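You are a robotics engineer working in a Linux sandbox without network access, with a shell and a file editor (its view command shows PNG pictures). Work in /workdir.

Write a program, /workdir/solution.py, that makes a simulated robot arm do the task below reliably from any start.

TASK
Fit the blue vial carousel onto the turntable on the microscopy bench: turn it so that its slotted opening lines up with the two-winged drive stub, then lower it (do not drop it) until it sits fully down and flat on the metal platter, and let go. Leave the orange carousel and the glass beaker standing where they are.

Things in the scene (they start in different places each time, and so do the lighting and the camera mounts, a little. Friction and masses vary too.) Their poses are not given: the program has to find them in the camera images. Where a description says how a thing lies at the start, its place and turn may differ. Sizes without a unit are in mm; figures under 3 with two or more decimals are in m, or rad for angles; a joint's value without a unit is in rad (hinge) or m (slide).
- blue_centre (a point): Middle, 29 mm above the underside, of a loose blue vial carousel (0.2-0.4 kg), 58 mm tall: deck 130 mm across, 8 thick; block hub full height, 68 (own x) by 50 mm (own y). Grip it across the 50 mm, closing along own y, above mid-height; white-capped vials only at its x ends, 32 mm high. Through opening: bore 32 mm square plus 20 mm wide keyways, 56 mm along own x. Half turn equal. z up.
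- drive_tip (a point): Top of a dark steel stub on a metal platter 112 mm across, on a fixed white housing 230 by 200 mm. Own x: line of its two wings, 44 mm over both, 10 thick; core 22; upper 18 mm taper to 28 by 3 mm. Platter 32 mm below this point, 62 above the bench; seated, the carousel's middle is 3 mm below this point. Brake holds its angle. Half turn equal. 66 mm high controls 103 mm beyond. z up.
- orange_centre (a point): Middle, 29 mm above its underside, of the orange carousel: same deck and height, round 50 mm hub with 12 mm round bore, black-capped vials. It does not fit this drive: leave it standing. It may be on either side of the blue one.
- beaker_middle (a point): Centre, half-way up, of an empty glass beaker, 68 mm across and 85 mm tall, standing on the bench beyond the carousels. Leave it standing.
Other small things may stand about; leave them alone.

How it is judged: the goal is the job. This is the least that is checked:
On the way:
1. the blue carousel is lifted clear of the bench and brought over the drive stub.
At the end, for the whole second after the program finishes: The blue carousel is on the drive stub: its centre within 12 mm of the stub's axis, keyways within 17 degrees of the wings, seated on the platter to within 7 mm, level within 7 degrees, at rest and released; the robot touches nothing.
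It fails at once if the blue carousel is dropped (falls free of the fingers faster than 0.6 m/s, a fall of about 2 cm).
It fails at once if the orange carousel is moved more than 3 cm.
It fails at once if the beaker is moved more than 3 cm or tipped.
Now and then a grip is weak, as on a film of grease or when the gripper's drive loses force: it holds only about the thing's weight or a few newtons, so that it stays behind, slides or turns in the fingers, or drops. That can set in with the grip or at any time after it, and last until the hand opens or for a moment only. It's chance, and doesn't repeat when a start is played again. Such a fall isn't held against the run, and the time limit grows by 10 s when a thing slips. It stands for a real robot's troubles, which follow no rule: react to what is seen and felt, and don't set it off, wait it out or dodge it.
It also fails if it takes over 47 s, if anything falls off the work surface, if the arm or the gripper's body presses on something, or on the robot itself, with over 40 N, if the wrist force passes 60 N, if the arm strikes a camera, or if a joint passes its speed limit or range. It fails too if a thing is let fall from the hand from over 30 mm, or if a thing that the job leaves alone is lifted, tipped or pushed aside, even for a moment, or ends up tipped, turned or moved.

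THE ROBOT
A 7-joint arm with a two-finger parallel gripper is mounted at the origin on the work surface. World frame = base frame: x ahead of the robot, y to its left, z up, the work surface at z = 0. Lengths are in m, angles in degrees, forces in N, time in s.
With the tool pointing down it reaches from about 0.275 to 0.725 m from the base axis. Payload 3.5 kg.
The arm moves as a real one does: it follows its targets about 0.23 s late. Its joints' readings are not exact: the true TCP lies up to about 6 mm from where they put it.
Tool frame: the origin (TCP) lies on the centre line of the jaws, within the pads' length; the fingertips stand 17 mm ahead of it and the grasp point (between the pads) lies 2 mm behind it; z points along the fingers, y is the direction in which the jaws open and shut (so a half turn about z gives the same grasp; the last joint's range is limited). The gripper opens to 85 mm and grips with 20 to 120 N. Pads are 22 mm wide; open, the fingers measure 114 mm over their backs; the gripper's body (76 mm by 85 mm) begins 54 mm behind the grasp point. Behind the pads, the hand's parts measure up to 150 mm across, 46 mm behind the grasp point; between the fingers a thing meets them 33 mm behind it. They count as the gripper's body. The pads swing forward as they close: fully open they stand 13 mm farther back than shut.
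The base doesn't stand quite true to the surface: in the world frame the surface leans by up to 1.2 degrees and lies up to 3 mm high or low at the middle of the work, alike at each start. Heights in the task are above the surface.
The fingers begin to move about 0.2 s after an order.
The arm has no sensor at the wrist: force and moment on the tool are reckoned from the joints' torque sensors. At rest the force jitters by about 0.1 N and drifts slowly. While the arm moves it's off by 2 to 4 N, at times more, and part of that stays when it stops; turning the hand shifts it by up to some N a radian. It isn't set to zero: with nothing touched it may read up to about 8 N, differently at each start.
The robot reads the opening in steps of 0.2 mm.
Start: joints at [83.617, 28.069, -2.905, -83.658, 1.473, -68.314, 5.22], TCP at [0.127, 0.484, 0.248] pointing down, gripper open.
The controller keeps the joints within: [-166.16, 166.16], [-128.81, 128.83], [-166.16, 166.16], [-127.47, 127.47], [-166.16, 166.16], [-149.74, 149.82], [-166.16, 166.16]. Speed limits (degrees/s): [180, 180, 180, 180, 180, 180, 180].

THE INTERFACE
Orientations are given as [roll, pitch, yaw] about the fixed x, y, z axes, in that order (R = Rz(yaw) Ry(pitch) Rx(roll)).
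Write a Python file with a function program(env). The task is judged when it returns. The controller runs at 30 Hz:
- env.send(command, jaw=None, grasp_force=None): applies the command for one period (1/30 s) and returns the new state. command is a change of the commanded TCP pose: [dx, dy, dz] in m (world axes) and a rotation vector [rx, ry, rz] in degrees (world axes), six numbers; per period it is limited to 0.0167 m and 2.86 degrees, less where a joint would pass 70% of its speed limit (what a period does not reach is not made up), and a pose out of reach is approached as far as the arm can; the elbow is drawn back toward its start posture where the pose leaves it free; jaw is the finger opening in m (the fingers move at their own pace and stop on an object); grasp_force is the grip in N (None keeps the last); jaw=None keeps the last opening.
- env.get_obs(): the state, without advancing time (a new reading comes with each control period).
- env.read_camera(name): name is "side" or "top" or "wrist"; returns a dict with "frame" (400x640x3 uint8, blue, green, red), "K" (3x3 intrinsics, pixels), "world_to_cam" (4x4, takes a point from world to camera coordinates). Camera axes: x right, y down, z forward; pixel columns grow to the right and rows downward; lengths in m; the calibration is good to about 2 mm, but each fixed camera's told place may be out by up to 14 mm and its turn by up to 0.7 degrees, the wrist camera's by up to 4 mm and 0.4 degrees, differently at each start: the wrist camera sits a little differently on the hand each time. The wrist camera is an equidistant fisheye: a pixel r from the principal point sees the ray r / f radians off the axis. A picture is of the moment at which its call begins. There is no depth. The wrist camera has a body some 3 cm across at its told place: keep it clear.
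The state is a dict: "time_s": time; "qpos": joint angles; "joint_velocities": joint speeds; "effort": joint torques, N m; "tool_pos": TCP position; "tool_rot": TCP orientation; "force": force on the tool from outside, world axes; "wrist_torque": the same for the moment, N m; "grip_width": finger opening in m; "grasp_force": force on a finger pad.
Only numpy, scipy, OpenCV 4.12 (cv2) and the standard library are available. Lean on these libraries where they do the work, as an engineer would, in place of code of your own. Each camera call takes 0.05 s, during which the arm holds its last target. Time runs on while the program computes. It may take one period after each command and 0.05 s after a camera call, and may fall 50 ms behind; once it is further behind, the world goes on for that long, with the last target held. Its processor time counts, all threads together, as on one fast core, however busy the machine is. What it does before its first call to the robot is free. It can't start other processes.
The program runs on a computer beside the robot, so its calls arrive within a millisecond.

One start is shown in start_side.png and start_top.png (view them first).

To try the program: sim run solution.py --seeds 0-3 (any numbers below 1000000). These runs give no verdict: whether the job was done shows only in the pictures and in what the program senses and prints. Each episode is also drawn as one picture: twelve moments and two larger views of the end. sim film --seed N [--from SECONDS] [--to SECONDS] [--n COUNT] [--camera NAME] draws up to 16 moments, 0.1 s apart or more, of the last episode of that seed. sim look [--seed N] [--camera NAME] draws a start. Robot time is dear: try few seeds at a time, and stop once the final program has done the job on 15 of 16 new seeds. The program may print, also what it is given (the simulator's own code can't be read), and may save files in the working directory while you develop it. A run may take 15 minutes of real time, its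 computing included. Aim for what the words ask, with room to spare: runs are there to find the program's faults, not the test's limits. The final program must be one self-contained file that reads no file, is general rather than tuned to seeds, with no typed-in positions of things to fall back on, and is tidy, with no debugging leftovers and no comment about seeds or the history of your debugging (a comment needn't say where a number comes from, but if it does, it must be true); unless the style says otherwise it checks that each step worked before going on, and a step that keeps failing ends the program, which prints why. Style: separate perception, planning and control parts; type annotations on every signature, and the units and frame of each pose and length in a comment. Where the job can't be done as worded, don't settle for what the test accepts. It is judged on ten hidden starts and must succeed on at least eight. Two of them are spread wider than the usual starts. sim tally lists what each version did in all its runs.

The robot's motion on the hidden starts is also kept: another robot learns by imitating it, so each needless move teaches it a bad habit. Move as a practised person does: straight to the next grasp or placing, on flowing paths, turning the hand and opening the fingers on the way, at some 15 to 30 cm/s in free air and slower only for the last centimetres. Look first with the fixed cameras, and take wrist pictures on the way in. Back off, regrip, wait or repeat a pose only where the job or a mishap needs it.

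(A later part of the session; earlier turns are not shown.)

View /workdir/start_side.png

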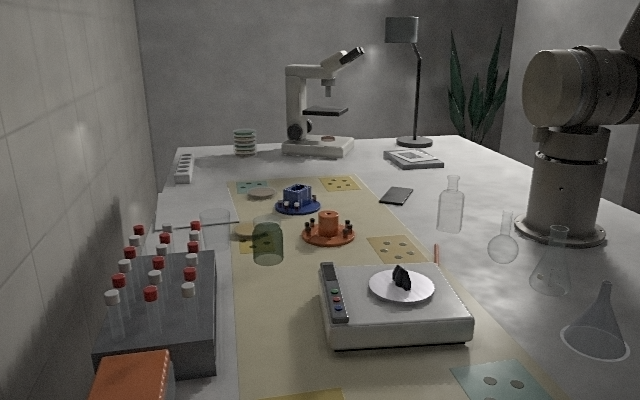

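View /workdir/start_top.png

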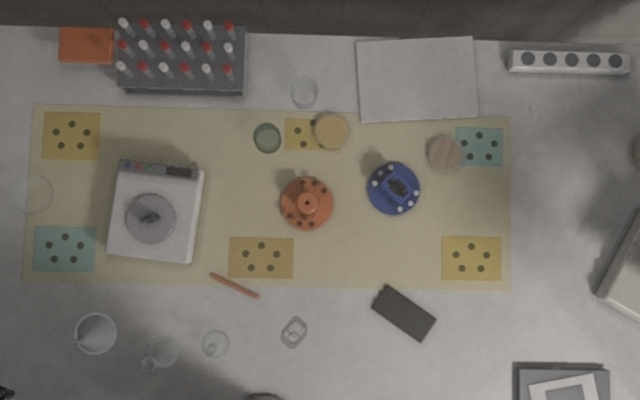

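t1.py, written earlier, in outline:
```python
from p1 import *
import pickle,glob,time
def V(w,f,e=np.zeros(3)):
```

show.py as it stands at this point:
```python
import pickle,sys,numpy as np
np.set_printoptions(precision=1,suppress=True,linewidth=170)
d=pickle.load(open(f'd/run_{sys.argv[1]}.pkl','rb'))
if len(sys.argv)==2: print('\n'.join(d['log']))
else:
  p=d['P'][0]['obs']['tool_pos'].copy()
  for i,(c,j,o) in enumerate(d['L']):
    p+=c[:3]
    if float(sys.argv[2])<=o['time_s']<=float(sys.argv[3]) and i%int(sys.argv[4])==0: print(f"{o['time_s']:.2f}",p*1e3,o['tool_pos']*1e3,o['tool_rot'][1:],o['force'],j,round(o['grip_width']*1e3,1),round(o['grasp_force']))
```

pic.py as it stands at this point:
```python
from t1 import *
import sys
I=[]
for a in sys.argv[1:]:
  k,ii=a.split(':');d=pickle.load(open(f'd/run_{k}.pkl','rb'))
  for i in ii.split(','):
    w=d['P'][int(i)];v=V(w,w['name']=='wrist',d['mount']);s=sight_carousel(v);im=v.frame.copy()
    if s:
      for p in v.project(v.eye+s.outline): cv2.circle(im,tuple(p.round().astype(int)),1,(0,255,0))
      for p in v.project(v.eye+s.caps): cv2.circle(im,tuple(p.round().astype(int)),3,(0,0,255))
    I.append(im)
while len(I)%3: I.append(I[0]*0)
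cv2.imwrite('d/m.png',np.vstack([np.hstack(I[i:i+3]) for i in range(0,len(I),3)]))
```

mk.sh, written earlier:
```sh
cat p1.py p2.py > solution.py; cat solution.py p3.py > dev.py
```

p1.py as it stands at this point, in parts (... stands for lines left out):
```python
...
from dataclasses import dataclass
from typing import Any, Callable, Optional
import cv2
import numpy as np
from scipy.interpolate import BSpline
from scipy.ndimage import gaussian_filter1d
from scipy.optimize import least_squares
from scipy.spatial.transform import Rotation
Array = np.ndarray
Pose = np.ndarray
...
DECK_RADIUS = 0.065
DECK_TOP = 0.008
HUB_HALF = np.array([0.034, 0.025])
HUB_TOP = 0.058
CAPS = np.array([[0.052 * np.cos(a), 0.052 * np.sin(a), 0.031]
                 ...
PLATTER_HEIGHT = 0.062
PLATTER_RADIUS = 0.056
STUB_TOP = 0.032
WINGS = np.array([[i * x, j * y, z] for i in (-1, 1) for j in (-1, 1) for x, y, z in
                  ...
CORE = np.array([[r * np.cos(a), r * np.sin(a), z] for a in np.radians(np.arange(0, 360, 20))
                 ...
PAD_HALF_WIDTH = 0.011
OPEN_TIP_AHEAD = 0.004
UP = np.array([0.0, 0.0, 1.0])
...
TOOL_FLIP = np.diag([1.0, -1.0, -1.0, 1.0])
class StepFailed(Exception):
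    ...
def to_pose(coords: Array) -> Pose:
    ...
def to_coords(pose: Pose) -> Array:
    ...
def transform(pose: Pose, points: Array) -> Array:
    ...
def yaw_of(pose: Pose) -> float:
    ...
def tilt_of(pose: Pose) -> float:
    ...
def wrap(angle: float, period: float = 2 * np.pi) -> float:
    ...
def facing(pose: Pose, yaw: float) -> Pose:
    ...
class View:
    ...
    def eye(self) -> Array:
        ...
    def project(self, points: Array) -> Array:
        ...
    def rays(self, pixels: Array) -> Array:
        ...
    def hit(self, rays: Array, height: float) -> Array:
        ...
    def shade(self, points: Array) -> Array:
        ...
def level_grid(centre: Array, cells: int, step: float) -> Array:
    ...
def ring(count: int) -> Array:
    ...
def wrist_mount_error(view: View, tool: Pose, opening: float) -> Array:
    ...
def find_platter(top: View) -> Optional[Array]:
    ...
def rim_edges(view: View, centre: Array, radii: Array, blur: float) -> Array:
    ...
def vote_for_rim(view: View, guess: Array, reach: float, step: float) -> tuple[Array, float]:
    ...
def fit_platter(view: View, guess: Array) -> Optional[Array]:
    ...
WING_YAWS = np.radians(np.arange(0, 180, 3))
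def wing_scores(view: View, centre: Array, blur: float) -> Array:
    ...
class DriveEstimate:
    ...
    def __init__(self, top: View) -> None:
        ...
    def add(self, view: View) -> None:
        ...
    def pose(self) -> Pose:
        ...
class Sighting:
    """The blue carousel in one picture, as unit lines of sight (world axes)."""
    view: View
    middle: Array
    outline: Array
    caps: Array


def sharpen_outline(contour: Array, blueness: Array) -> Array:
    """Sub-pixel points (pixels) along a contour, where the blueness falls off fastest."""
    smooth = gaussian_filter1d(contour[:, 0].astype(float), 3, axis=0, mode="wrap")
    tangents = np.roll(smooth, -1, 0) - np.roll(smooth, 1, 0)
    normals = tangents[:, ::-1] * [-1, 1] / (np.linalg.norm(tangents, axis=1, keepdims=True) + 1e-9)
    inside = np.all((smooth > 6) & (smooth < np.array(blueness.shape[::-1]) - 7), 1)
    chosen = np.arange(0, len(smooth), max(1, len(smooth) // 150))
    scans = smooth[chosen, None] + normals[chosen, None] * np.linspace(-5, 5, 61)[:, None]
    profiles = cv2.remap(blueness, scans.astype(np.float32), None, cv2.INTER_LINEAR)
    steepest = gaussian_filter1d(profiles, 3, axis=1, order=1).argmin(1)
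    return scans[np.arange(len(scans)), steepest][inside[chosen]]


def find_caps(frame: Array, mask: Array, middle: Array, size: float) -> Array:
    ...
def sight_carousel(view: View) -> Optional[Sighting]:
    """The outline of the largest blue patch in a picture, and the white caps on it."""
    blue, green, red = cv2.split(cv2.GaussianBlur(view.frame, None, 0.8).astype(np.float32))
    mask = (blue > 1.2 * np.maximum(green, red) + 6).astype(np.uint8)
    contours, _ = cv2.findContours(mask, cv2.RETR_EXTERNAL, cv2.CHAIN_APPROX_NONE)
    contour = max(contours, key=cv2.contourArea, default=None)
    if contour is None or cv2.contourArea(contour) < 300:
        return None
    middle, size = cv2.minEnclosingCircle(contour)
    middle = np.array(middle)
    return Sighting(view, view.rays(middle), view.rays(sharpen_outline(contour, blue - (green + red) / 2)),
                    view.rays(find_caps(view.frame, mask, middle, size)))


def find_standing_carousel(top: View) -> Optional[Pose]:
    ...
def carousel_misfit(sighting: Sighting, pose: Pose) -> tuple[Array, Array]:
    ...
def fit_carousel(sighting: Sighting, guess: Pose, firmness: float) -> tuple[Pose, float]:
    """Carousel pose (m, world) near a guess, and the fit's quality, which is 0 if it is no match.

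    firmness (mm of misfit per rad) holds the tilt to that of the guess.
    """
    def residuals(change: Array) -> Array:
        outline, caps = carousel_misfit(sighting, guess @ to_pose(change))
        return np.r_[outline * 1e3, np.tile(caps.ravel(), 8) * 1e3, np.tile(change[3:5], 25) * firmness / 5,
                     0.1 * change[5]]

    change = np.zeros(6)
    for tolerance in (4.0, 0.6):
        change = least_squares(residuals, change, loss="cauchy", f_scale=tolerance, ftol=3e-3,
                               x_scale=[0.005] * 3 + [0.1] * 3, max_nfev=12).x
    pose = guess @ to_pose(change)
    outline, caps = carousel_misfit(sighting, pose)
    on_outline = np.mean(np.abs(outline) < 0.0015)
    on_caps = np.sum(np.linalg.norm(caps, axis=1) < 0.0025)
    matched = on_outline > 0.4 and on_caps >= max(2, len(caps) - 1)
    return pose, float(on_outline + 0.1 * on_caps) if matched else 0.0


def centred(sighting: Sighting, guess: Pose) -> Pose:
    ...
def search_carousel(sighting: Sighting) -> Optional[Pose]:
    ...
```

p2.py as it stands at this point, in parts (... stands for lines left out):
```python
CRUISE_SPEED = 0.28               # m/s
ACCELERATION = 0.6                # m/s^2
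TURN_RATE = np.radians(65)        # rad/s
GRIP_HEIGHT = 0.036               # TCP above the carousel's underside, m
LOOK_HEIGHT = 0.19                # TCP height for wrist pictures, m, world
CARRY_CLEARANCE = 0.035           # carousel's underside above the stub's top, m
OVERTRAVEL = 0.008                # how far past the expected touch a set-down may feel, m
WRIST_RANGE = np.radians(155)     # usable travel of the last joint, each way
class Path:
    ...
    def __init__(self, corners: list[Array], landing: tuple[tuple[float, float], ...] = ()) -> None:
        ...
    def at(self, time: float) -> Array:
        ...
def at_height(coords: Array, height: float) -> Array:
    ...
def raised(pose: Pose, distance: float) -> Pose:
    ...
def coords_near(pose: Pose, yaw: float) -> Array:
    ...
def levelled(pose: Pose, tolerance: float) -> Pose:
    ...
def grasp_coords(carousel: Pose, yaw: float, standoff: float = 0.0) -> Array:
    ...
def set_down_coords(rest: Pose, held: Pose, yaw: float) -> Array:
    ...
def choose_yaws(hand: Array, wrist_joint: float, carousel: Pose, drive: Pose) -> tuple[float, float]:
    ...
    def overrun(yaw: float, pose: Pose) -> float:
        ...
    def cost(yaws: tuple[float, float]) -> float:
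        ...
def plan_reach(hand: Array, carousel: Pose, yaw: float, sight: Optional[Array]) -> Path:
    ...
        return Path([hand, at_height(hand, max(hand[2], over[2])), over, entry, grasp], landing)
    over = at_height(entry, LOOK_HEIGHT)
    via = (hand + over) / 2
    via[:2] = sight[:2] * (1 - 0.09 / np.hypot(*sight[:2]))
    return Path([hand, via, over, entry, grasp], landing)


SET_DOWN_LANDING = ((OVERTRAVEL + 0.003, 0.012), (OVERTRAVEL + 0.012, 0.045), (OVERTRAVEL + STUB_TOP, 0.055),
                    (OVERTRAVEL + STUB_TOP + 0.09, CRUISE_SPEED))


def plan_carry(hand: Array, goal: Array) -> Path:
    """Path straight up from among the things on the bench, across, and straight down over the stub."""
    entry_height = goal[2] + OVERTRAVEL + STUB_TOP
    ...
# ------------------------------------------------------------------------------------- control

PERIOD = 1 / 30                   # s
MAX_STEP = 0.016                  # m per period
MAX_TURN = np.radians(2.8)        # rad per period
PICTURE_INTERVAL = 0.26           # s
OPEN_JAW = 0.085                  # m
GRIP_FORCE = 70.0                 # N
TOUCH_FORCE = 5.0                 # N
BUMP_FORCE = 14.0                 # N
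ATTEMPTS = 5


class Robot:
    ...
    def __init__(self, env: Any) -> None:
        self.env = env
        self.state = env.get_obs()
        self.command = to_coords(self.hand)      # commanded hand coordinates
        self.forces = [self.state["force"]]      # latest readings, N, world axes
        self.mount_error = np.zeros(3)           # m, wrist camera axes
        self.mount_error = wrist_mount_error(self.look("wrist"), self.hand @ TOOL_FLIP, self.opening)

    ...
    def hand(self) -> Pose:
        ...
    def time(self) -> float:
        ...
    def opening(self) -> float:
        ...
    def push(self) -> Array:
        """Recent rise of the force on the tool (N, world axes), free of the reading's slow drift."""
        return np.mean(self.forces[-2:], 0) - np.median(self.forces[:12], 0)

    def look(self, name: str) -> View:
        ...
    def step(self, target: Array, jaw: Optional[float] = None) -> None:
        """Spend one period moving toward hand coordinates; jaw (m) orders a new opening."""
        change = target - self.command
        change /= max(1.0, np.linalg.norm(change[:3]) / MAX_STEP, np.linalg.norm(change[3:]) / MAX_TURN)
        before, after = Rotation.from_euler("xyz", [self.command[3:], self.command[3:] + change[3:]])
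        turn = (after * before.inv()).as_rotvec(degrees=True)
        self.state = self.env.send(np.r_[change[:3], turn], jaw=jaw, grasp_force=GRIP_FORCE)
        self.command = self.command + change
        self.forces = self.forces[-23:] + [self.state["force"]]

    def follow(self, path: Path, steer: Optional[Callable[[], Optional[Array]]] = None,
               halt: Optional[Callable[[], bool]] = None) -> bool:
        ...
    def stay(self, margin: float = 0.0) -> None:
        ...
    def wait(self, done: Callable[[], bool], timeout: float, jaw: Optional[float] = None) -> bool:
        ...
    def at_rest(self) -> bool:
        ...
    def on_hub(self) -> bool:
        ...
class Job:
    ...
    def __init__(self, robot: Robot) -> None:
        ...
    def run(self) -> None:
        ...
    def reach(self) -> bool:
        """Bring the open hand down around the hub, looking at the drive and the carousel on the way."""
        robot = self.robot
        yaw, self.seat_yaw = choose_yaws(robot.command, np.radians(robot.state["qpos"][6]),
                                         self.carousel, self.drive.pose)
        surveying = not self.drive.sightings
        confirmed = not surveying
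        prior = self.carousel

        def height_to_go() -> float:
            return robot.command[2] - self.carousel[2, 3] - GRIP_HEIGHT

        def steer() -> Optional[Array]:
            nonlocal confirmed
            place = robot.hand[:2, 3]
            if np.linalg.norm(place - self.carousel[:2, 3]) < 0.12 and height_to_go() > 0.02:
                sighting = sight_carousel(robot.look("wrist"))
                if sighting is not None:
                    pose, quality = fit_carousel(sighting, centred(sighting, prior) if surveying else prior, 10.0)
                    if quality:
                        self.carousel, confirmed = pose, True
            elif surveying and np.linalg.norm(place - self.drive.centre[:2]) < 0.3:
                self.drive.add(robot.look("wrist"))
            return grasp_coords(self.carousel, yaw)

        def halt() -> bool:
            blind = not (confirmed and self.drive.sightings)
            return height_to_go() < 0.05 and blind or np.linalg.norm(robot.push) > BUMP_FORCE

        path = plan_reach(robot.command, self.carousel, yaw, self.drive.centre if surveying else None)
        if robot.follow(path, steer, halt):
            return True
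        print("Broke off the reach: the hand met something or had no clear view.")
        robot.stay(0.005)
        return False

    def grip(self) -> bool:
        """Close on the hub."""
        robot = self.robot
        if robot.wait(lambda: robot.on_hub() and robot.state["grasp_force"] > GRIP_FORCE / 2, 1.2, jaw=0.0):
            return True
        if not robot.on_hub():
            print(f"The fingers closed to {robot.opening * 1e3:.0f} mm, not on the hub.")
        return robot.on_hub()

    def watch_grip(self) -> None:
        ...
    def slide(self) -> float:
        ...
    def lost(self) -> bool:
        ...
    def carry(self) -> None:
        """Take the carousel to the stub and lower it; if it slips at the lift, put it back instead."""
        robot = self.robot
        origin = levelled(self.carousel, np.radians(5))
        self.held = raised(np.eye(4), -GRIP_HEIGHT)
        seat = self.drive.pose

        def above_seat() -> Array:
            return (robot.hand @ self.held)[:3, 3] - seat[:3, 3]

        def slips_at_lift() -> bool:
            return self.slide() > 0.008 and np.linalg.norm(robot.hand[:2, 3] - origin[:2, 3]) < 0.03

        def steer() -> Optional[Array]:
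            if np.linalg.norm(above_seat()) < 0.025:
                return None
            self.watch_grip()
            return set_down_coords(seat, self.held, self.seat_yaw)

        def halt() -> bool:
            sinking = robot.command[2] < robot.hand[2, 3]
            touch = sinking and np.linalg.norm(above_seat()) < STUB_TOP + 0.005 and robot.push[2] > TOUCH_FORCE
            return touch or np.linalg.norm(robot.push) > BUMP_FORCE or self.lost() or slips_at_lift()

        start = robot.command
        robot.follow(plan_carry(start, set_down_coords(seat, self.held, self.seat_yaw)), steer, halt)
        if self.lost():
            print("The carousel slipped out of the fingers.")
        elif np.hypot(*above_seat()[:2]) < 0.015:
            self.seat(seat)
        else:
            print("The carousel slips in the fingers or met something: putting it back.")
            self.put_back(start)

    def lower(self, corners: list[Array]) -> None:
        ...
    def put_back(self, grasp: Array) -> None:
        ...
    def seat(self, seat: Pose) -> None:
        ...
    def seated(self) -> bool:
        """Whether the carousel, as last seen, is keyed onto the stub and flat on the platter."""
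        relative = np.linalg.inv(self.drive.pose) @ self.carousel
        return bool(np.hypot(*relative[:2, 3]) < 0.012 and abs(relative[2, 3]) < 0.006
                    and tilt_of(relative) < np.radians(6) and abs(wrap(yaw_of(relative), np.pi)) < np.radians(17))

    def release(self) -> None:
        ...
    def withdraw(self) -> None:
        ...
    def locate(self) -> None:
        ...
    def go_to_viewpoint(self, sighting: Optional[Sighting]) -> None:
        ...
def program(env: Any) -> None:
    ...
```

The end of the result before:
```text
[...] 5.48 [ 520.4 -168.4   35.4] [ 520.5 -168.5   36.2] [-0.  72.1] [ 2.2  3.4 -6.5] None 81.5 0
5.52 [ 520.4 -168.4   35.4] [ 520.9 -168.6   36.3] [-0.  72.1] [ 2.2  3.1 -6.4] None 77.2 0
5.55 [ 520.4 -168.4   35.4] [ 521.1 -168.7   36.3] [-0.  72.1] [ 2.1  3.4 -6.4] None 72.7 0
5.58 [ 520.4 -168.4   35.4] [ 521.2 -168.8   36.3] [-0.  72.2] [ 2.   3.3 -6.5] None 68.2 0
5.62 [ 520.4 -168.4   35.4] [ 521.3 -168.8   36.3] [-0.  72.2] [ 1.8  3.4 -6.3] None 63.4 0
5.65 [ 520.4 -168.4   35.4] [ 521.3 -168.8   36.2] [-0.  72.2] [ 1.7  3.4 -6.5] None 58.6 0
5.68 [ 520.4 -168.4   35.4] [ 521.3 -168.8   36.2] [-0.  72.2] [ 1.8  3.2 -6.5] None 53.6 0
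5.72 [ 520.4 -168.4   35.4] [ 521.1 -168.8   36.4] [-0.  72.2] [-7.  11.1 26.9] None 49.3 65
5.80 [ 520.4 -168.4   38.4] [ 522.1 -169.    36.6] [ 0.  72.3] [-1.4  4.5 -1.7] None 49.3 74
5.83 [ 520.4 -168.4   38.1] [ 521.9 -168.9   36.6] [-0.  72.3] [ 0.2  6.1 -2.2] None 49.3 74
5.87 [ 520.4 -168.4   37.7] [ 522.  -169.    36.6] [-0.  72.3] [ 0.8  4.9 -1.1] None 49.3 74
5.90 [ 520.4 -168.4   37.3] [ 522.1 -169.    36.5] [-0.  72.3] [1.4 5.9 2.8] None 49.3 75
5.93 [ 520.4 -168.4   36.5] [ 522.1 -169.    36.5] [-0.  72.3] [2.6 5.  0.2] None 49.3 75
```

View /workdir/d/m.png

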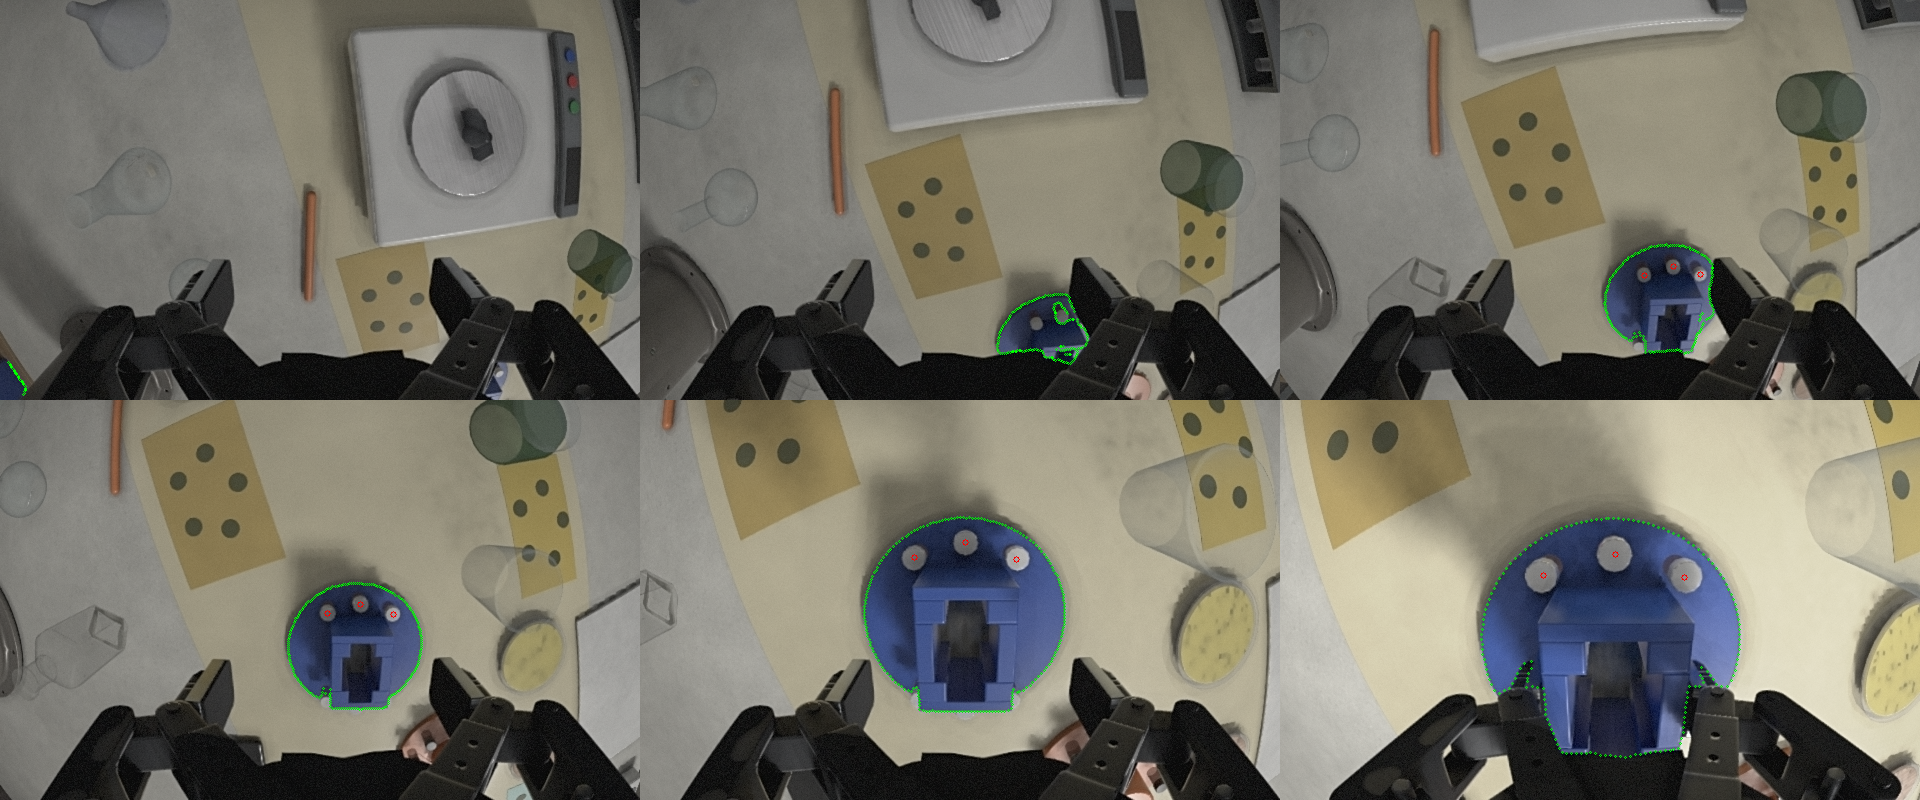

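```bash
cd /workdir; cat > ed.py <<'E'
def ed(f,*prs):
    s=open(f).read()
    for a,b in zip(prs[::2],prs[1::2]):
        assert s.count(a)==1,(a,s.count(a)); s=s.replace(a,b)
    open(f,'w').write(s)
E
python3 - <<'E'
from ed import ed
ed('p1.py','''def sharpen_outline(contour: Array, blueness: Array) -> Array:
    """Sub-pixel points (pixels) along a contour, where the blueness falls off fastest."""''',
'''def sharpen_outline(contour: Array, colours: Array) -> Array:
    """Points (pixels) along a contour where blue fades fastest, but none where the black gripper cuts it."""''',
"np.array(blueness.shape[::-1])","np.array(colours.shape[1::-1])",
'''    profiles = cv2.remap(blueness, scans.astype(np.float32), None, cv2.INTER_LINEAR)
    steepest = gaussian_filter1d(profiles, 3, axis=1, order=1).argmin(1)
    return scans[np.arange(len(scans)), steepest][inside[chosen]]''',
'''    profiles = cv2.remap(colours, scans.astype(np.float32), None, cv2.INTER_LINEAR)
    steepest = gaussian_filter1d(profiles @ [1, -0.5, -0.5], 3, axis=1, order=1).argmin(1)
    free = profiles[:, -8:, 2].mean(1) > 0.35 * profiles[:, :8, 0].mean(1) + 15
    return scans[np.arange(len(scans)), steepest][inside[chosen] & free]''',
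'''    blue, green, red = cv2.split(cv2.GaussianBlur(view.frame, None, 0.8).astype(np.float32))
''','''    colours = cv2.GaussianBlur(view.frame, None, 0.8).astype(np.float32)
    blue, green, red = cv2.split(colours)
''',
'''    middle = np.array(middle)
    return Sighting(view, view.rays(middle), view.rays(sharpen_outline(contour, blue - (green + red) / 2)),
                    view.rays(find_caps(view.frame, mask, middle, size)))''',
'''    middle, outline = np.array(middle), sharpen_outline(contour, colours)
    if len(outline) < 10:
        return None
    caps = find_caps(view.frame, mask, middle, size)
    return Sighting(view, view.rays(middle), view.rays(outline), view.rays(caps))''',
"max(2, len(caps) - 1)","max(2, len(caps) - 2)")
ed('p2.py',"GRIP_FORCE = 70.0 ","GRIP_FORCE = 45.0 ","np.mean(self.forces[-2:], 0)","np.median(self.forces[-3:], 0)",
'''        if robot.wait(lambda: robot.on_hub() and robot.state["grasp_force"] > GRIP_FORCE / 2, 1.2, jaw=0.0):
            return True
''','''        robot.wait(lambda: robot.state["grasp_force"] > GRIP_FORCE / 2, 1.0, jaw=0.0)
        robot.step(robot.command)
''',
'''            return touch or np.linalg.norm(robot.push) > BUMP_FORCE or self.lost() or slips_at_lift()

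        start = robot.command
''','''            bump = robot.time > lift_time + 0.4 and np.linalg.norm(robot.push) > BUMP_FORCE
            return touch or bump or self.lost() or slips_at_lift()

''','''        origin = levelled(self.carousel, np.radians(5))
''','''        start, lift_time = robot.command, robot.time
''',"origin[:2, 3]","start[:2]")
E
cat > t2.py <<'E'
from t1 import *
d=pickle.load(open('d/run_44383.pkl','rb'))
for w in d['P'][8:-1]:
  s=sight_carousel(V(w,True,d['mount']))
  for dz in (0,.03):
    g=d['car'].copy();g[2,3]+=dz;p,q=fit_carousel(s,g,5);print(C(p),round(q,2),len(s.caps),end=' | ')
  print()
E
python3 t2.py; sh mk.sh; sim run dev.py --seeds 0;  python3 show.py 44383
```

```text
[ 518.1 -167.9   -1.5   -1.    -0.7   72.2] 1.25 3 | [ 518.1 -167.9   -1.5   -1.    -0.7   72.2] 1.25 3 | 
[ 518.1 -167.7   -0.7   -0.3   -1.1   71.5] 1.3 4 | [ 518.1 -167.7   -0.7   -0.3   -1.1   71.5] 1.3 4 | 
[ 518.  -167.7   -0.4   -0.7   -1.    71.7] 1.27 3 | [ 518.  -167.7   -0.4   -0.7   -1.    71.7] 1.27 3 | 
[ 519.2 -168.3   -0.5   -0.9   -0.7   71.3] 1.28 4 | [ 519.2 -168.3   -0.5   -0.9   -0.7   71.3] 1.28 4 | 
[ 520.7 -168.6   -0.4   -0.7   -0.2   71.5] 1.18 3 | [ 520.7 -168.6   -0.4   -0.7   -0.2   71.5] 1.18 3 | 
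[ 520.4 -168.5   -0.4   -0.6   -0.8   72.3] 1.2 3 | [ 520.4 -168.5   -0.4   -0.6   -0.8   72.3] 1.2 3 | 
[ 521.6 -168.9   -0.3   -0.7    0.1   72.3] 1.19 3 | [ 521.6 -168.9   -0.3   -0.7    0.1   72.3] 1.19 3 | 
[ 522.5 -169.1   -0.3   -0.7    0.2   72.5] 1.17 3 | [ 522.5 -169.1   -0.3   -0.7    0.2   72.5] 1.17 3 | 
[ 522.3 -168.9   -0.5   -0.7   -0.6   72.4] 1.07 2 | [ 522.3 -168.9   -0.5   -0.7   -0.6   72.4] 1.07 2 | 
[ 522.4 -168.8   -0.5   -0.2   -0.7   72.6] 1.15 3 | [ 522.4 -168.8   -0.5   -0.2   -0.7   72.6] 1.15 3 | 
[ 523.6 -169.4   -0.3   -1.     0.1   72.8] 1.17 3 | [ 523.6 -169.4   -0.3   -1.     0.1   72.8] 1.17 3 | 
[ 524.3 -169.4   -0.4   -0.4   -0.2   72.7] 1.2 3 | [ 524.3 -169.4   -0.4   -0.4   -0.2   72.7] 1.2 3 | 
[ 524.9 -169.6   -0.2    0.7   -0.4   73.4] 1.27 4 | [ 524.9 -169.6   -0.2    0.7   -0.4   73.4] 1.27 4 | 
[ 526.1 -170.    -0.4   -0.4   -0.4   73. ] 1.17 3 | [ 526.1 -170.    -0.4   -0.4   -0.4   73. ] 1.17 3 | 
[ 526.9 -170.    -0.4   -0.5   -0.2   72.9] 1.18 3 | [ 526.9 -170.    -0.4   -0.5   -0.2   72.9] 1.18 3 | 
[ 526.5 -169.9   -0.3   -0.1   -0.2   73.5] 1.18 3 | [ 526.5 -169.9   -0.3   -0.1   -0.2   73.5] 1.18 3 | 
[ 527.7 -170.2   -0.2   -0.1   -0.1   73.8] 1.19 3 | [ 527.7 -170.2   -0.2   -0.1   -0.    73.9] 1.19 3 | 
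[ 528.2 -170.5    0.1   -0.3   -0.3   73.5] 1.2 3 | [ 528.2 -170.5    0.1   -0.3   -0.3   73.5] 1.2 3 | 
[ 528.  -170.4   -0.3   -0.5   -1.5   73.2] 1.19 3 | [ 528.  -170.4   -0.3   -0.5   -1.5   73.2] 1.19 3 | 
seed 0: ran (13.53 s, 0.07 s of it while the program computed)
  peaks (forces smoothed over 0.04 s; joint_speed as a share of its limit): {'wrist_N': 16.4, 'joint_speed': 0.23}
  printed:
    The carousel slipped out of the fingers.
    The blue carousel is seated on the turntable.
    id 44383  reach@0.0 dddd--ccc grip@4.1  carry@4.6 ccc release@5.2  locate@5.8 c reach@5.8 cccc grip@7.0  carry@7.5 cccccccccc seat@11.0 c release@11.0  withdraw@11.4  locate@12.1 c withdraw@12.1 
    drive [535.  205.2  63.    0.    0.  -85.2] rel [   0.2    2.     2.3   -0.9   -1.  -179.5]
seed 0 drawn, picture: /workdir/pics/film_5_0.png
1 run
0.00 reach
1.40 #2 D [534.8 205.4  61.8]
1.68 #3 D [534.9 205.3  62.3]
1.97 #4 D [534.9 205.3  63.1]
2.25 #5 D [535.  205.2  63.3]
2.53 #6 D None
2.82 #7 D None
3.10 #8 C [ 518.2 -167.9   -1.3   -0.8   -0.8   71.7] q1.25 caps3 hand [ -57.5  -27.5 -186.9   -0.6   -0.7   -0.4]
3.38 #9 C [ 518.  -167.6   -0.7   -0.7   -1.    71.6] q1.20 caps3 hand [  -9.5    0.3 -141.2   -0.3   -0.9    0. ]
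3.67 #10 C [ 518.  -167.7   -0.5   -0.6   -0.9   71.7] q1.27 caps3 hand [  0.1   2.2 -88.9  -0.4  -1.    0.2]
4.08 grip
4.58 carry
4.58 #11 C [ 520.2 -168.6   -0.1   -1.2   -0.2   71.8] q1.28 caps4 hand [ -0.1  -0.2 -37.   -1.   -0.2   0.1]
4.87 #12 C [ 518.3 -167.8    0.5    0.4   -0.2   72. ] q1.17 caps3 hand [ -0.1   0.1 -37.    0.4  -0.2   0.3]
5.15 #13 C [ 516.8 -167.1   -0.2   -0.3   -0.4   71.2] q1.15 caps3 hand [ -0.9  -0.7 -73.   -0.5  -0.4  -0.5]
5.23 release
5.83 locate
5.83 #14 C [ 516.4 -166.9   -0.8   -0.7   -1.    71.6] q1.24 caps3 hand [ -18.3   -2.7 -141.9   -0.7   -1.    -1.2]
5.83 reach
5.83 #15 C [ 516.4 -166.9   -0.7   -0.5   -0.8   71.6] q1.25 caps3 hand [ -18.6   -2.5 -142.1   -0.5   -0.8   -1.2]
6.10 #16 C [ 516.4 -166.9   -0.8   -0.8   -0.8   71.5] q1.25 caps3 hand [ -18.7   -2.4 -143.4   -0.8   -0.7   -1.3]
6.38 #17 C [ 516.4 -166.9   -0.6   -0.5   -1.4   71.6] q1.22 caps3 hand [  -2.1    5.3 -127.9    0.    -1.4   -0.2]
6.67 #18 C [ 516.4 -167.    -0.5   -0.5   -1.    71.3] q1.28 caps3 hand [  0.6   2.8 -83.   -0.3  -1.1  -0.3]
7.05 grip
7.55 carry
7.55 #19 C [ 518.7 -167.9   -0.2   -0.6   -0.5   71.7] q1.28 caps4 hand [ -0.6  -0.3 -37.   -0.4  -0.5   0.5]
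7.83 #20 C [ 516.7 -167.3    0.2    0.2   -0.6   72.4] q1.20 caps3 hand [ -0.6  -0.4 -37.    0.1  -0.6   1.2]
8.12 #21 C [ 515.6 -165.4   35.4   -0.3   -0.8   71.8] q0.80 caps3 hand [ -0.7  -0.3 -37.1  -0.5  -0.7   0.5]
8.40 #22 C [ 517.7 -146.3  100.3   -0.4   -0.1   72.8] q0.80 caps3 hand [ -0.8  -0.4 -37.4  -0.4  -0.    0.6]
8.68 #23 C [523.4 -81.8 129.   -1.4  -0.1  76.2] q0.92 caps4 hand [ -0.7  -0.2 -37.2  -1.1  -0.1  -0.1]
8.97 #24 C [527.4  -3.5 131.2  -0.2   0.2  82. ] q1.19 caps3 hand [ -0.7  -0.4 -37.    0.1   0.2   0.7]
9.25 #25 C [530.6  75.2 132.5   0.2   0.1  87.3] q1.19 caps3 hand [ -0.8  -0.5 -36.9   0.5   0.1   0.9]
9.53 #26 C [534.1 150.8 130.8  -1.2  -0.4  91. ] q1.22 caps3 hand [ -0.7  -0.2 -37.2  -0.9  -0.4   0.1]
9.82 #27 C [535.5 194.3 115.5  -0.3  -0.9  93.8] q1.24 caps3 hand [ -0.8  -0.4 -37.1  -0.2  -0.9   0.3]
10.10 #28 C [536.9 204.9  96.3  -1.4  -0.2  94.4] q1.22 caps4 hand [ -0.8  -0.1 -37.1  -1.2  -0.1  -0. ]
10.98 seat
11.02 #29 C [537.2 205.1  65.6  -0.7  -0.6  94.9] q1.20 caps3 hand [ -0.7  -0.3 -37.2  -0.5  -0.5   0.1]
11.02 release
11.37 withdraw
12.13 locate
12.13 #30 C [537.  205.2  65.3  -0.9  -1.   95.3] q1.26 caps3 hand [  -0.6    0.3 -106.5   -0.6   -1.     0.5]
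12.13 withdraw
```

View /workdir/pics/film_5_0.png

```bash
cd /workdir; python3 show.py 44383 4.5 5.4 1;  python3 show.py 44383 9.8 11.6 1; python3 pic.py 44383:21,22,27,29,30,31
```

View /workdir/d/m.png

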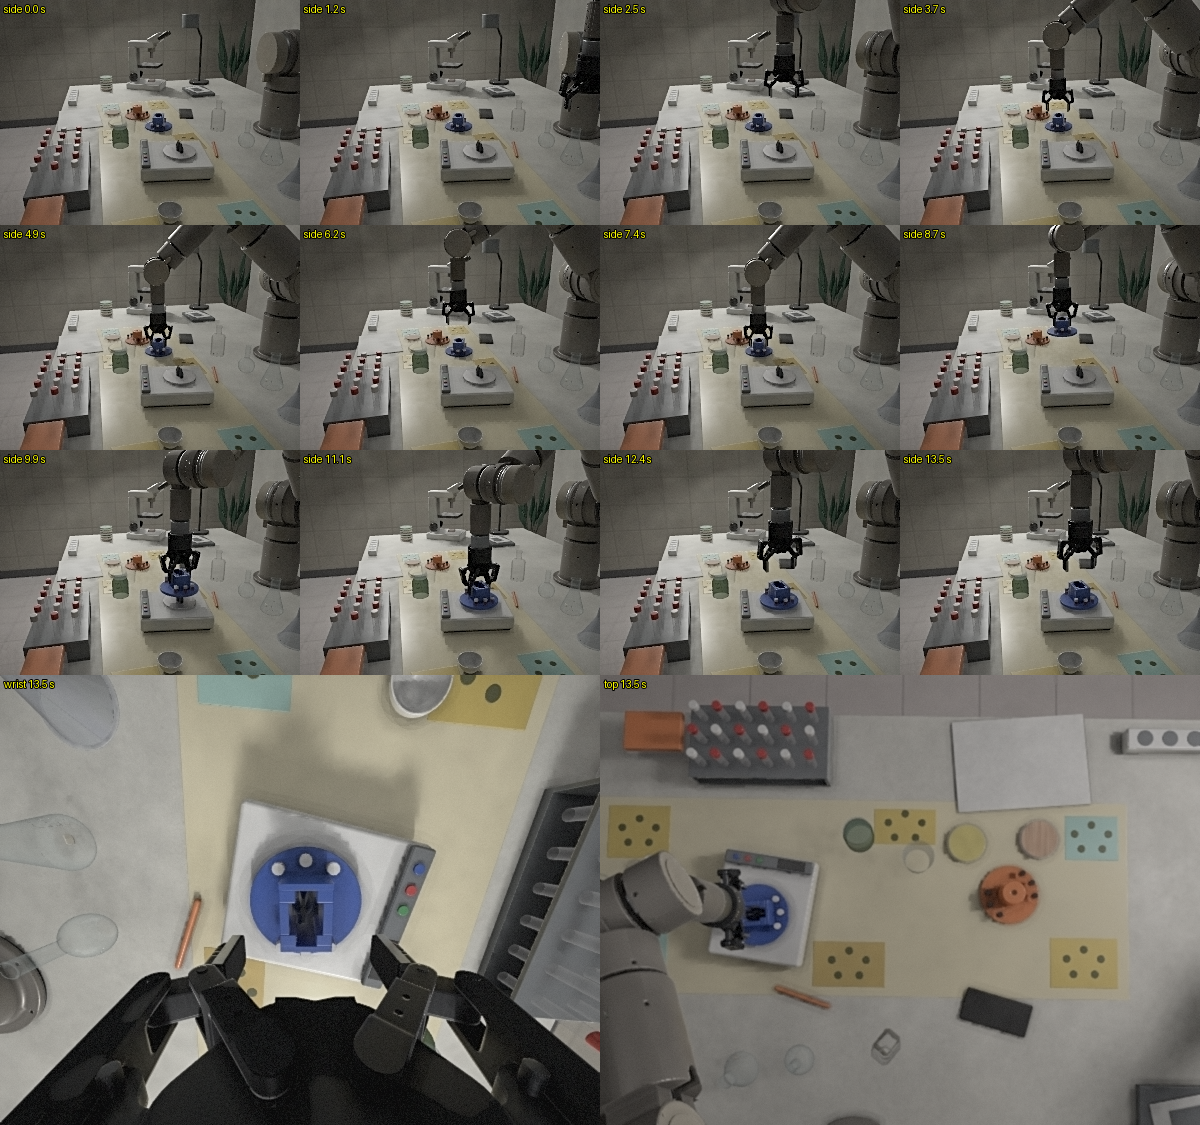

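```text
4.52 [ 518.  -167.7   35.5] [ 519.3 -168.1   36.4] [-0.  71.7] [ 2.9  4.  -6.3] None 54.1 0
4.55 [ 518.  -167.7   35.5] [ 519.  -168.1   36.4] [-0.  71.7] [-2.9 10.9 34. ] None 49.8 41
4.58 [ 518.  -167.7   35.5] [ 519.9 -168.4   36.9] [-0.  71.7] [ 5.4  3.4 -8.3] None 49.5 48
4.67 [ 518.  -167.7   38.5] [ 520.1 -168.3   36.5] [-0.  71.7] [ 0.9  5.4 -0.1] None 49.5 49
4.70 [ 518.  -167.7   39.7] [ 520.1 -168.4   36.5] [-0.  71.7] [1.7 5.3 0.9] None 49.5 49
4.73 [ 518.  -167.7   42.5] [ 520.3 -168.4   36.5] [-0.  71.7] [ 4.3  3.8 -1.7] None 49.5 49
4.77 [ 518.  -167.6   45.7] [ 520.2 -168.4   36.2] [-0.  71.7] [ 3.9  3.5 -2.5] None 49.5 50
4.80 [ 518.  -167.5   49.7] [ 520.  -168.4   36.2] [-0.  71.7] [ 4.2  3.2 -6. ] None 49.6 33
4.83 [ 518.  -167.4   54.4] [ 519.4 -168.2   36.5] [-0.  71.7] [ 3.4  3.5 -9. ] None 49.8 16
4.87 [ 518.  -167.1   59.7] [ 518.5 -167.8   37.4] [-0.  71.7] [ 2.6  3.  -9.4] None 49.8 12
4.95 [ 518.1 -166.    75.7] [ 517.4 -167.4   43.4] [-0.  71.7] [  2.9   4.2 -10. ] None 49.8 10
4.98 [ 518.1 -165.2   83.6] [ 517.3 -167.5   46.8] [ 0.  71.7] [ 2.3  3.2 -8.9] None 49.8 9
5.02 [ 518.2 -164.1   91.8] [ 517.2 -167.5   50.2] [ 0.  71.7] [ 2.3  3.7 -9.4] None 49.8 10
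5.05 [ 518.3 -162.6  100.7] [ 516.8 -167.3   54.1] [-0.  71.6] [ 3.5  3.5 -9.5] None 49.8 12
5.08 [ 518.4 -160.6  109.9] [ 516.4 -167.1   59.2] [-0.  71.6] [ 2.4  3.6 -9.2] None 49.8 9
5.12 [ 518.5 -158.2  118.9] [ 516.4 -166.8   65.7] [-0.  71.6] [ 1.2  3.2 -8.5] None 49.8 5
5.15 [ 518.6 -155.2  127.7] [ 516.8 -166.2   72.8] [-0.  71.7] [ 0.6  2.8 -7.6] None 49.5 5
5.23 [ 518.9 -147.9  142. ] [ 518.  -163.3   92.4] [-0.1 71.8] [ 2.6  3.7 -7.3] None 36.9 0
5.27 [ 518.9 -147.9  142. ] [ 518.7 -161.8  100.5] [-0.1 72. ] [ 2.7  3.2 -6.2] 0.085 31.5 0
5.30 [ 518.9 -147.9  142. ] [ 519.4 -160.3  108.1] [-0.1 72.1] [ 4.1  4.4 -7.4] None 26.2 0
5.33 [ 518.9 -147.9  142. ] [ 519.5 -158.6  114.8] [-0.1 72.2] [ 2.   4.3 -8.5] None 20.9 0
5.37 [ 518.9 -147.9  142. ] [ 519.5 -156.5  121.1] [-0.1 72.3] [ 1.7  4.3 -6.1] None 15.4 0
5.40 [ 518.9 -147.9  142. ] [ 520.  -154.6  126.9] [-0.1 72.4] [ 2.8  4.  -6.4] None 10.1 0
9.82 [534.7 206.  135.3] [535.  195.  152.6] [ 0.  93.5] [ 0.6  3.9 -7.9] None 49.5 48
9.90 [534.6 206.  130.5] [535.  200.2 145.4] [ 0.  93.9] [-1.   3.5 -7.8] None 49.5 48
9.93 [534.6 206.  128.7] [535.2 201.4 143. ] [ 0.  94.1] [-1.1  3.1 -7.6] None 49.5 48
9.97 [534.6 206.  126.9] [535.6 202.3 141.1] [ 0.  94.1] [-1.5  1.9 -8. ] None 49.5 48
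10.00 [534.6 206.  125.2] [536.2 203.2 139.4] [-0.  94.2] [-1.5  1.9 -8.2] None 49.5 48
10.03 [534.6 206.  123.5] [536.8 204.1 137.7] [-0.1 94.3] [-1.5  3.5 -8.4] None 49.5 48
10.07 [534.5 206.  121.8] [536.9 205.  135.6] [-0.1 94.3] [-0.6  3.7 -8.1] None 49.5 48
10.10 [534.5 206.  120.1] [536.6 205.6 133.4] [-0.1 94.4] [-0.3  5.  -7.2] None 49.5 48
10.18 [534.6 206.  116.1] [536.  205.6 128.2] [-0.  94.4] [ 0.2  4.4 -8.5] None 49.5 48
10.22 [534.6 206.  114.6] [536.  205.3 126.3] [ 0.  94.4] [-0.2  3.5 -9.2] None 49.5 48
10.25 [534.6 206.  113.1] [535.9 205.  124.7] [ 0.  94.4] [-0.3  3.6 -8.9] None 49.5 48
10.28 [534.7 206.  111.6] [536.1 204.9 123.3] [ 0.1 94.5] [ 0.1  2.9 -8.7] None 49.5 48
10.32 [534.7 206.  110.2] [536.4 204.9 121.8] [ 0.1 94.5] [ 0.2  3.  -7.9] None 49.5 48
10.35 [534.7 206.  109. ] [536.4 205.1 120.1] [ 0.  94.5] [-0.4  3.3 -7.9] None 49.5 48
10.38 [534.7 206.  108. ] [536.3 205.3 118.3] [ 0.  94.5] [-0.7  3.8 -8.3] None 49.5 48
10.42 [534.7 206.  107. ] [536.1 205.4 116.5] [ 0.  94.6] [-0.4  4.1 -8.4] None 49.5 48
10.45 [534.7 206.  106.2] [535.9 205.5 114.9] [ 0.  94.6] [-0.4  4.8 -9. ] None 49.5 48
10.48 [534.8 206.  105.5] [535.8 205.5 113.3] [ 0.  94.6] [-0.3  5.2 -9. ] None 49.5 48
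10.52 [534.8 206.  104.8] [535.8 205.5 111.9] [ 0.  94.6] [-0.7  5.  -9.2] None 49.5 48
10.55 [534.8 206.  104.3] [535.8 205.5 110.6] [ 0.  94.7] [-1.   4.7 -8.7] None 49.5 48
10.58 [534.8 206.  103.8] [535.8 205.5 109.5] [ 0.  94.7] [-0.6  4.6 -8.6] None 49.5 48
10.62 [534.8 206.  103.3] [535.8 205.6 108.5] [ 0.  94.7] [-0.6  4.5 -8.3] None 49.5 48
10.65 [534.8 206.  102.9] [535.8 205.6 107.6] [-0.  94.7] [-0.2  4.  -8.3] None 49.5 48
10.68 [534.8 206.  102.5] [535.8 205.6 106.8] [-0.  94.7] [ 0.1  4.1 -8.4] None 49.5 48
10.72 [534.8 206.  102.1] [535.9 205.6 106.1] [-0.  94.7] [-0.3  4.  -7.6] None 49.5 48
10.75 [534.8 206.  101.7] [535.9 205.7 105.5] [-0.  94.8] [-0.7  4.3 -8. ] None 49.5 48
10.78 [534.8 206.  101.3] [535.9 205.7 104.9] [-0.  94.8] [-0.7  4.3 -7.7] None 49.5 48
10.82 [534.8 206.  100.9] [535.9 205.7 104.4] [-0.  94.8] [-0.6  4.2 -7.5] None 49.5 48
10.85 [534.8 206.  100.5] [535.9 205.7 103.9] [-0.  94.8] [-0.7  4.5 -7.4] None 49.5 48
10.88 [534.8 206.  100.1] [535.9 205.7 103.4] [-0.  94.8] [-0.8  4.6 -7.3] None 49.5 48
10.92 [534.8 206.   99.7] [535.9 205.7 103. ] [-0.  94.8] [-3.9  5.   3. ] None 49.5 50
10.95 [534.8 206.   99.3] [536.3 205.8 103.1] [-0.  94.8] [-0.2  4.8 -5.4] None 49.5 48
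10.98 [534.8 206.   98.9] [536.4 205.7 102.9] [-0.  94.8] [-4.5  4.7  6.7] None 49.5 50
11.02 [534.8 206.  102.9] [536.7 205.7 102.9] [-0.  94.8] [-3.5  4.5  5.2] None 49.5 50
11.10 [534.8 206.  102.9] [537.  205.7 102.8] [-0.  94.8] [-5.   4.7 11. ] 0.085 49.5 51
11.13 [534.8 206.  102.9] [537.  205.7 102.8] [-0.  94.8] [-3.7  4.6  9. ] None 49.5 51
11.17 [534.8 206.  102.9] [537.  205.7 102.8] [-0.  94.8] [-3.6  4.8  9. ] None 49.5 51
11.20 [534.8 206.  102.9] [537.  205.7 102.8] [-0.  94.8] [-2.8  5.   7.6] None 49.5 51
11.23 [534.8 206.  102.9] [537.  205.7 102.8] [-0.  94.8] [-2.2  5.   7.2] None 49.5 50
11.27 [534.8 206.  102.9] [536.9 205.7 102.8] [-0.  94.8] [-1.   5.1  5.4] None 49.5 50
11.30 [534.8 206.  102.9] [536.  205.4 102.2] [-0.  94.8] [-1.5  4.5 -5.2] None 53.1 0
11.33 [534.8 206.  102.9] [535.  205.2 101.5] [ 0.  94.8] [-1.6  3.8 -7.2] None 57.8 0
11.37 [534.8 206.  102.9] [534.8 205.3 101.5] [ 0.  94.8] [-1.3  4.4 -7. ] None 62.6 0
11.40 [534.8 206.  103.2] [535.  205.3 102.1] [ 0.  94.8] [-1.1  4.4 -6.3] None 67.4 0
11.43 [534.8 206.  104.2] [535.4 205.4 102.6] [ 0.  94.8] [-0.5  4.6 -6.4] None 72.0 0
11.47 [534.8 206.  105.9] [535.4 205.4 102.5] [ 0.  94.8] [-0.8  4.5 -7.1] None 76.5 0
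11.50 [534.8 206.  108.2] [535.3 205.4 102.4] [ 0.  94.8] [-1.1  4.4 -7.6] None 80.8 0
11.53 [534.8 206.  111.2] [535.3 205.4 102.6] [ 0.  94.8] [-0.9  4.6 -6.9] None 84.3 0
11.57 [534.8 206.  114.9] [535.3 205.3 103.1] [ 0.  94.8] [-0.6  4.7 -7.2] None 85.0 0
11.60 [534.8 206.  119.2] [535.1 205.3 103.5] [ 0.  94.8] [-0.7  4.7 -7.1] None 85.0 0
```

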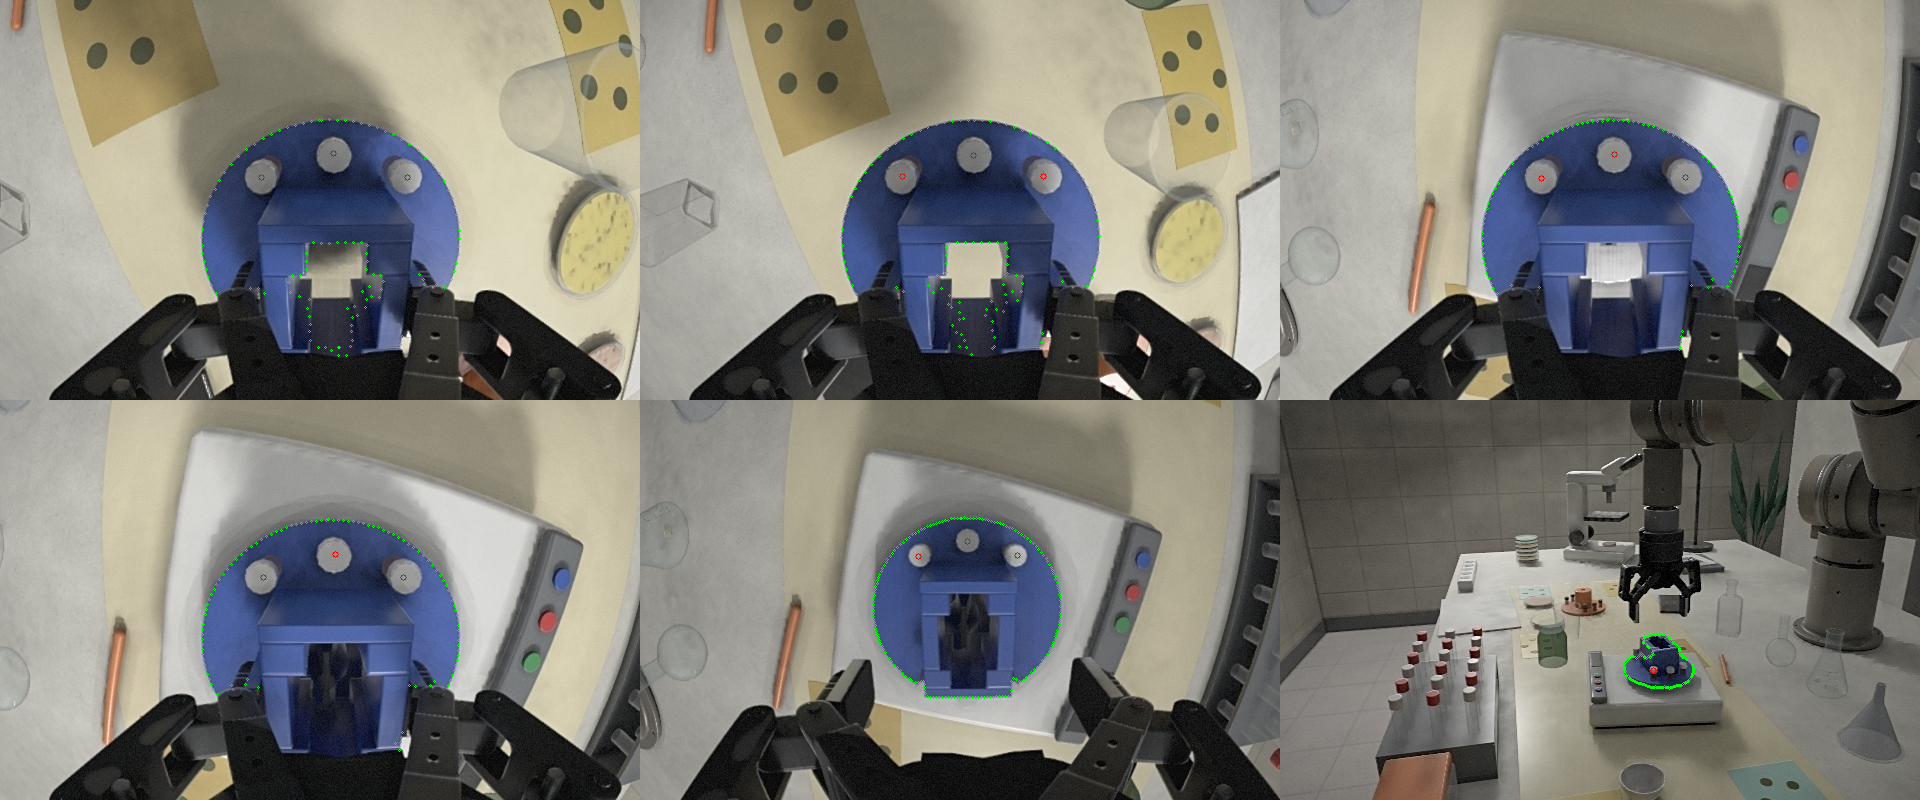

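```bash
cd /workdir; python3 - <<'E'
from ed import ed
ed('p1.py','''    return scans[np.arange(len(scans)), steepest][inside[chosen] & free]''',
'''    hull = cv2.convexHull(contour)
    outer = np.array([cv2.pointPolygonTest(hull, point, True) < 8 for point in smooth[chosen].tolist()])
    return scans[np.arange(len(scans)), steepest][inside[chosen] & free & outer]''',
'"""Points (pixels) along a contour where blue fades fastest, but none where the black gripper cuts it."""',
'"""Points (pixels) of steepest fade from blue along a contour, less notches and the gripper\'s edges."""')
ed('p2.py',"(OVERTRAVEL + 0.003, 0.012), (OVERTRAVEL + 0.012, 0.045)","(OVERTRAVEL + 0.004, 0.012), (OVERTRAVEL + 0.013, 0.045)",
"abs(relative[2, 3]) < 0.006","abs(relative[2, 3]) < 0.007",
'''        self.mount_error = np.zeros(3)  ''','''        self.squeezes = [0.0]                    # latest pad forces, N
        self.mount_error = np.zeros(3)  ''',
'''[self.state["force"]]

''','''[self.state["force"]]
        self.squeezes = self.squeezes[-2:] + [self.state["grasp_force"]]

''',
'''            return self.slide() > 0.008 and np''','''            weak = self.slide() > 0.008 or max(robot.squeezes) < 0.4 * GRIP_FORCE
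            return weak and np''',
'''        robot = self.robot
        self.lower([at''','''        robot = self.robot
        robot.stay()
        self.lower([at''')
from t1 import *
d=pickle.load(open('d/run_44383.pkl','rb'));s=V(d['P'][-1],False);t=V(d['P'][1],False)
c=t.hit(t.rays(np.array([276.,140])),.06);print(c)
im=cv2.resize(s.frame,None,fx=3,fy=3,interpolation=cv2.INTER_CUBIC)
for z in (0,.05,.1,.13):
  cv2.polylines(im,[(s.project(np.r_[c[:2],z]+ring(30)*.033)*3).astype('i4')],True,(0,0,255))
cv2.imwrite('d/m.png',im[500:950,500:1100])
E
sh mk.sh; sim run dev.py --seeds 1-4
```

View /workdir/d/m.png

```text
[ 0.714  -0.0024  0.06  ]
seed 1: ran (11.08 s, 0.07 s of it while the program computed)
  peaks (forces smoothed over 0.04 s; joint_speed as a share of its limit): {'wrist_N': 18.97, 'joint_speed': 0.44}
  printed:
    The blue carousel is seated on the turntable.
    id 71883  reach@0.0 dddd-dddccc grip@4.4  carry@4.9 ccccccccccc seat@8.5 c release@8.6  withdraw@8.9  locate@9.7 c withdraw@9.7 
    drive [527.6 206.   62.9   0.    0.  -81.1] rel [ 0.2  2.3  2.6  1.3  0.5 -0.7]
seed 2: ran (11.08 s, 0.08 s of it while the program computed)
  peaks (forces smoothed over 0.04 s; joint_speed as a share of its limit): {'wrist_N': 16.21, 'joint_speed': 0.24}
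  printed:
    The blue carousel is seated on the turntable.
    id 55616  reach@0.0 --dd---ccc grip@4.1  carry@4.6 ccccccccccc seat@8.5 c release@8.6  withdraw@8.9  locate@9.7 c withdraw@9.7 
    drive [506.3 206.8  65.6   0.    0.   88. ] rel [ 0.3 -2.4 -0.4 -1.2 -1.2  0.4]
seed 3: ran (10.67 s, 0.07 s of it while the program computed)
  peaks (forces smoothed over 0.04 s; joint_speed as a share of its limit): {'wrist_N': 18.24, 'joint_speed': 0.25}
  printed:
    The blue carousel is seated on the turntable.
    id 32252  reach@0.0 dddd---cc grip@4.0  carry@4.5 cccccccccc seat@8.1 c release@8.2  withdraw@8.5  locate@9.3 c withdraw@9.3 
    drive [491.  202.1  62.3   0.    0.   75. ] rel [ 0.7 -1.9  2.3 -0.8 -1.4 -0.3]
seed 4: ran (10.11 s, 0.09 s of it while the program computed)
  peaks (forces smoothed over 0.04 s; joint_speed as a share of its limit): {'wrist_N': 14.22, 'joint_speed': 0.22}
  printed:
    The blue carousel is seated on the turntable.
    id 68276  reach@0.0 ddddccc grip@3.7  carry@4.2 ccccccccc seat@7.6 c release@7.6  withdraw@7.9  locate@8.7 c withdraw@8.7 
    drive [560.1 229.8  64.1   0.    0.   88.3] rel [ 0.3 -2.3  1.9 -0.7 -1.2 -0.2]
seed 1 drawn, picture: /workdir/pics/film_9_1.png
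seed 2 drawn, picture: /workdir/pics/film_9_2.png
seed 3 drawn, picture: /workdir/pics/film_9_3.png
seed 4 drawn, picture: /workdir/pics/film_9_4.png
4 run
```

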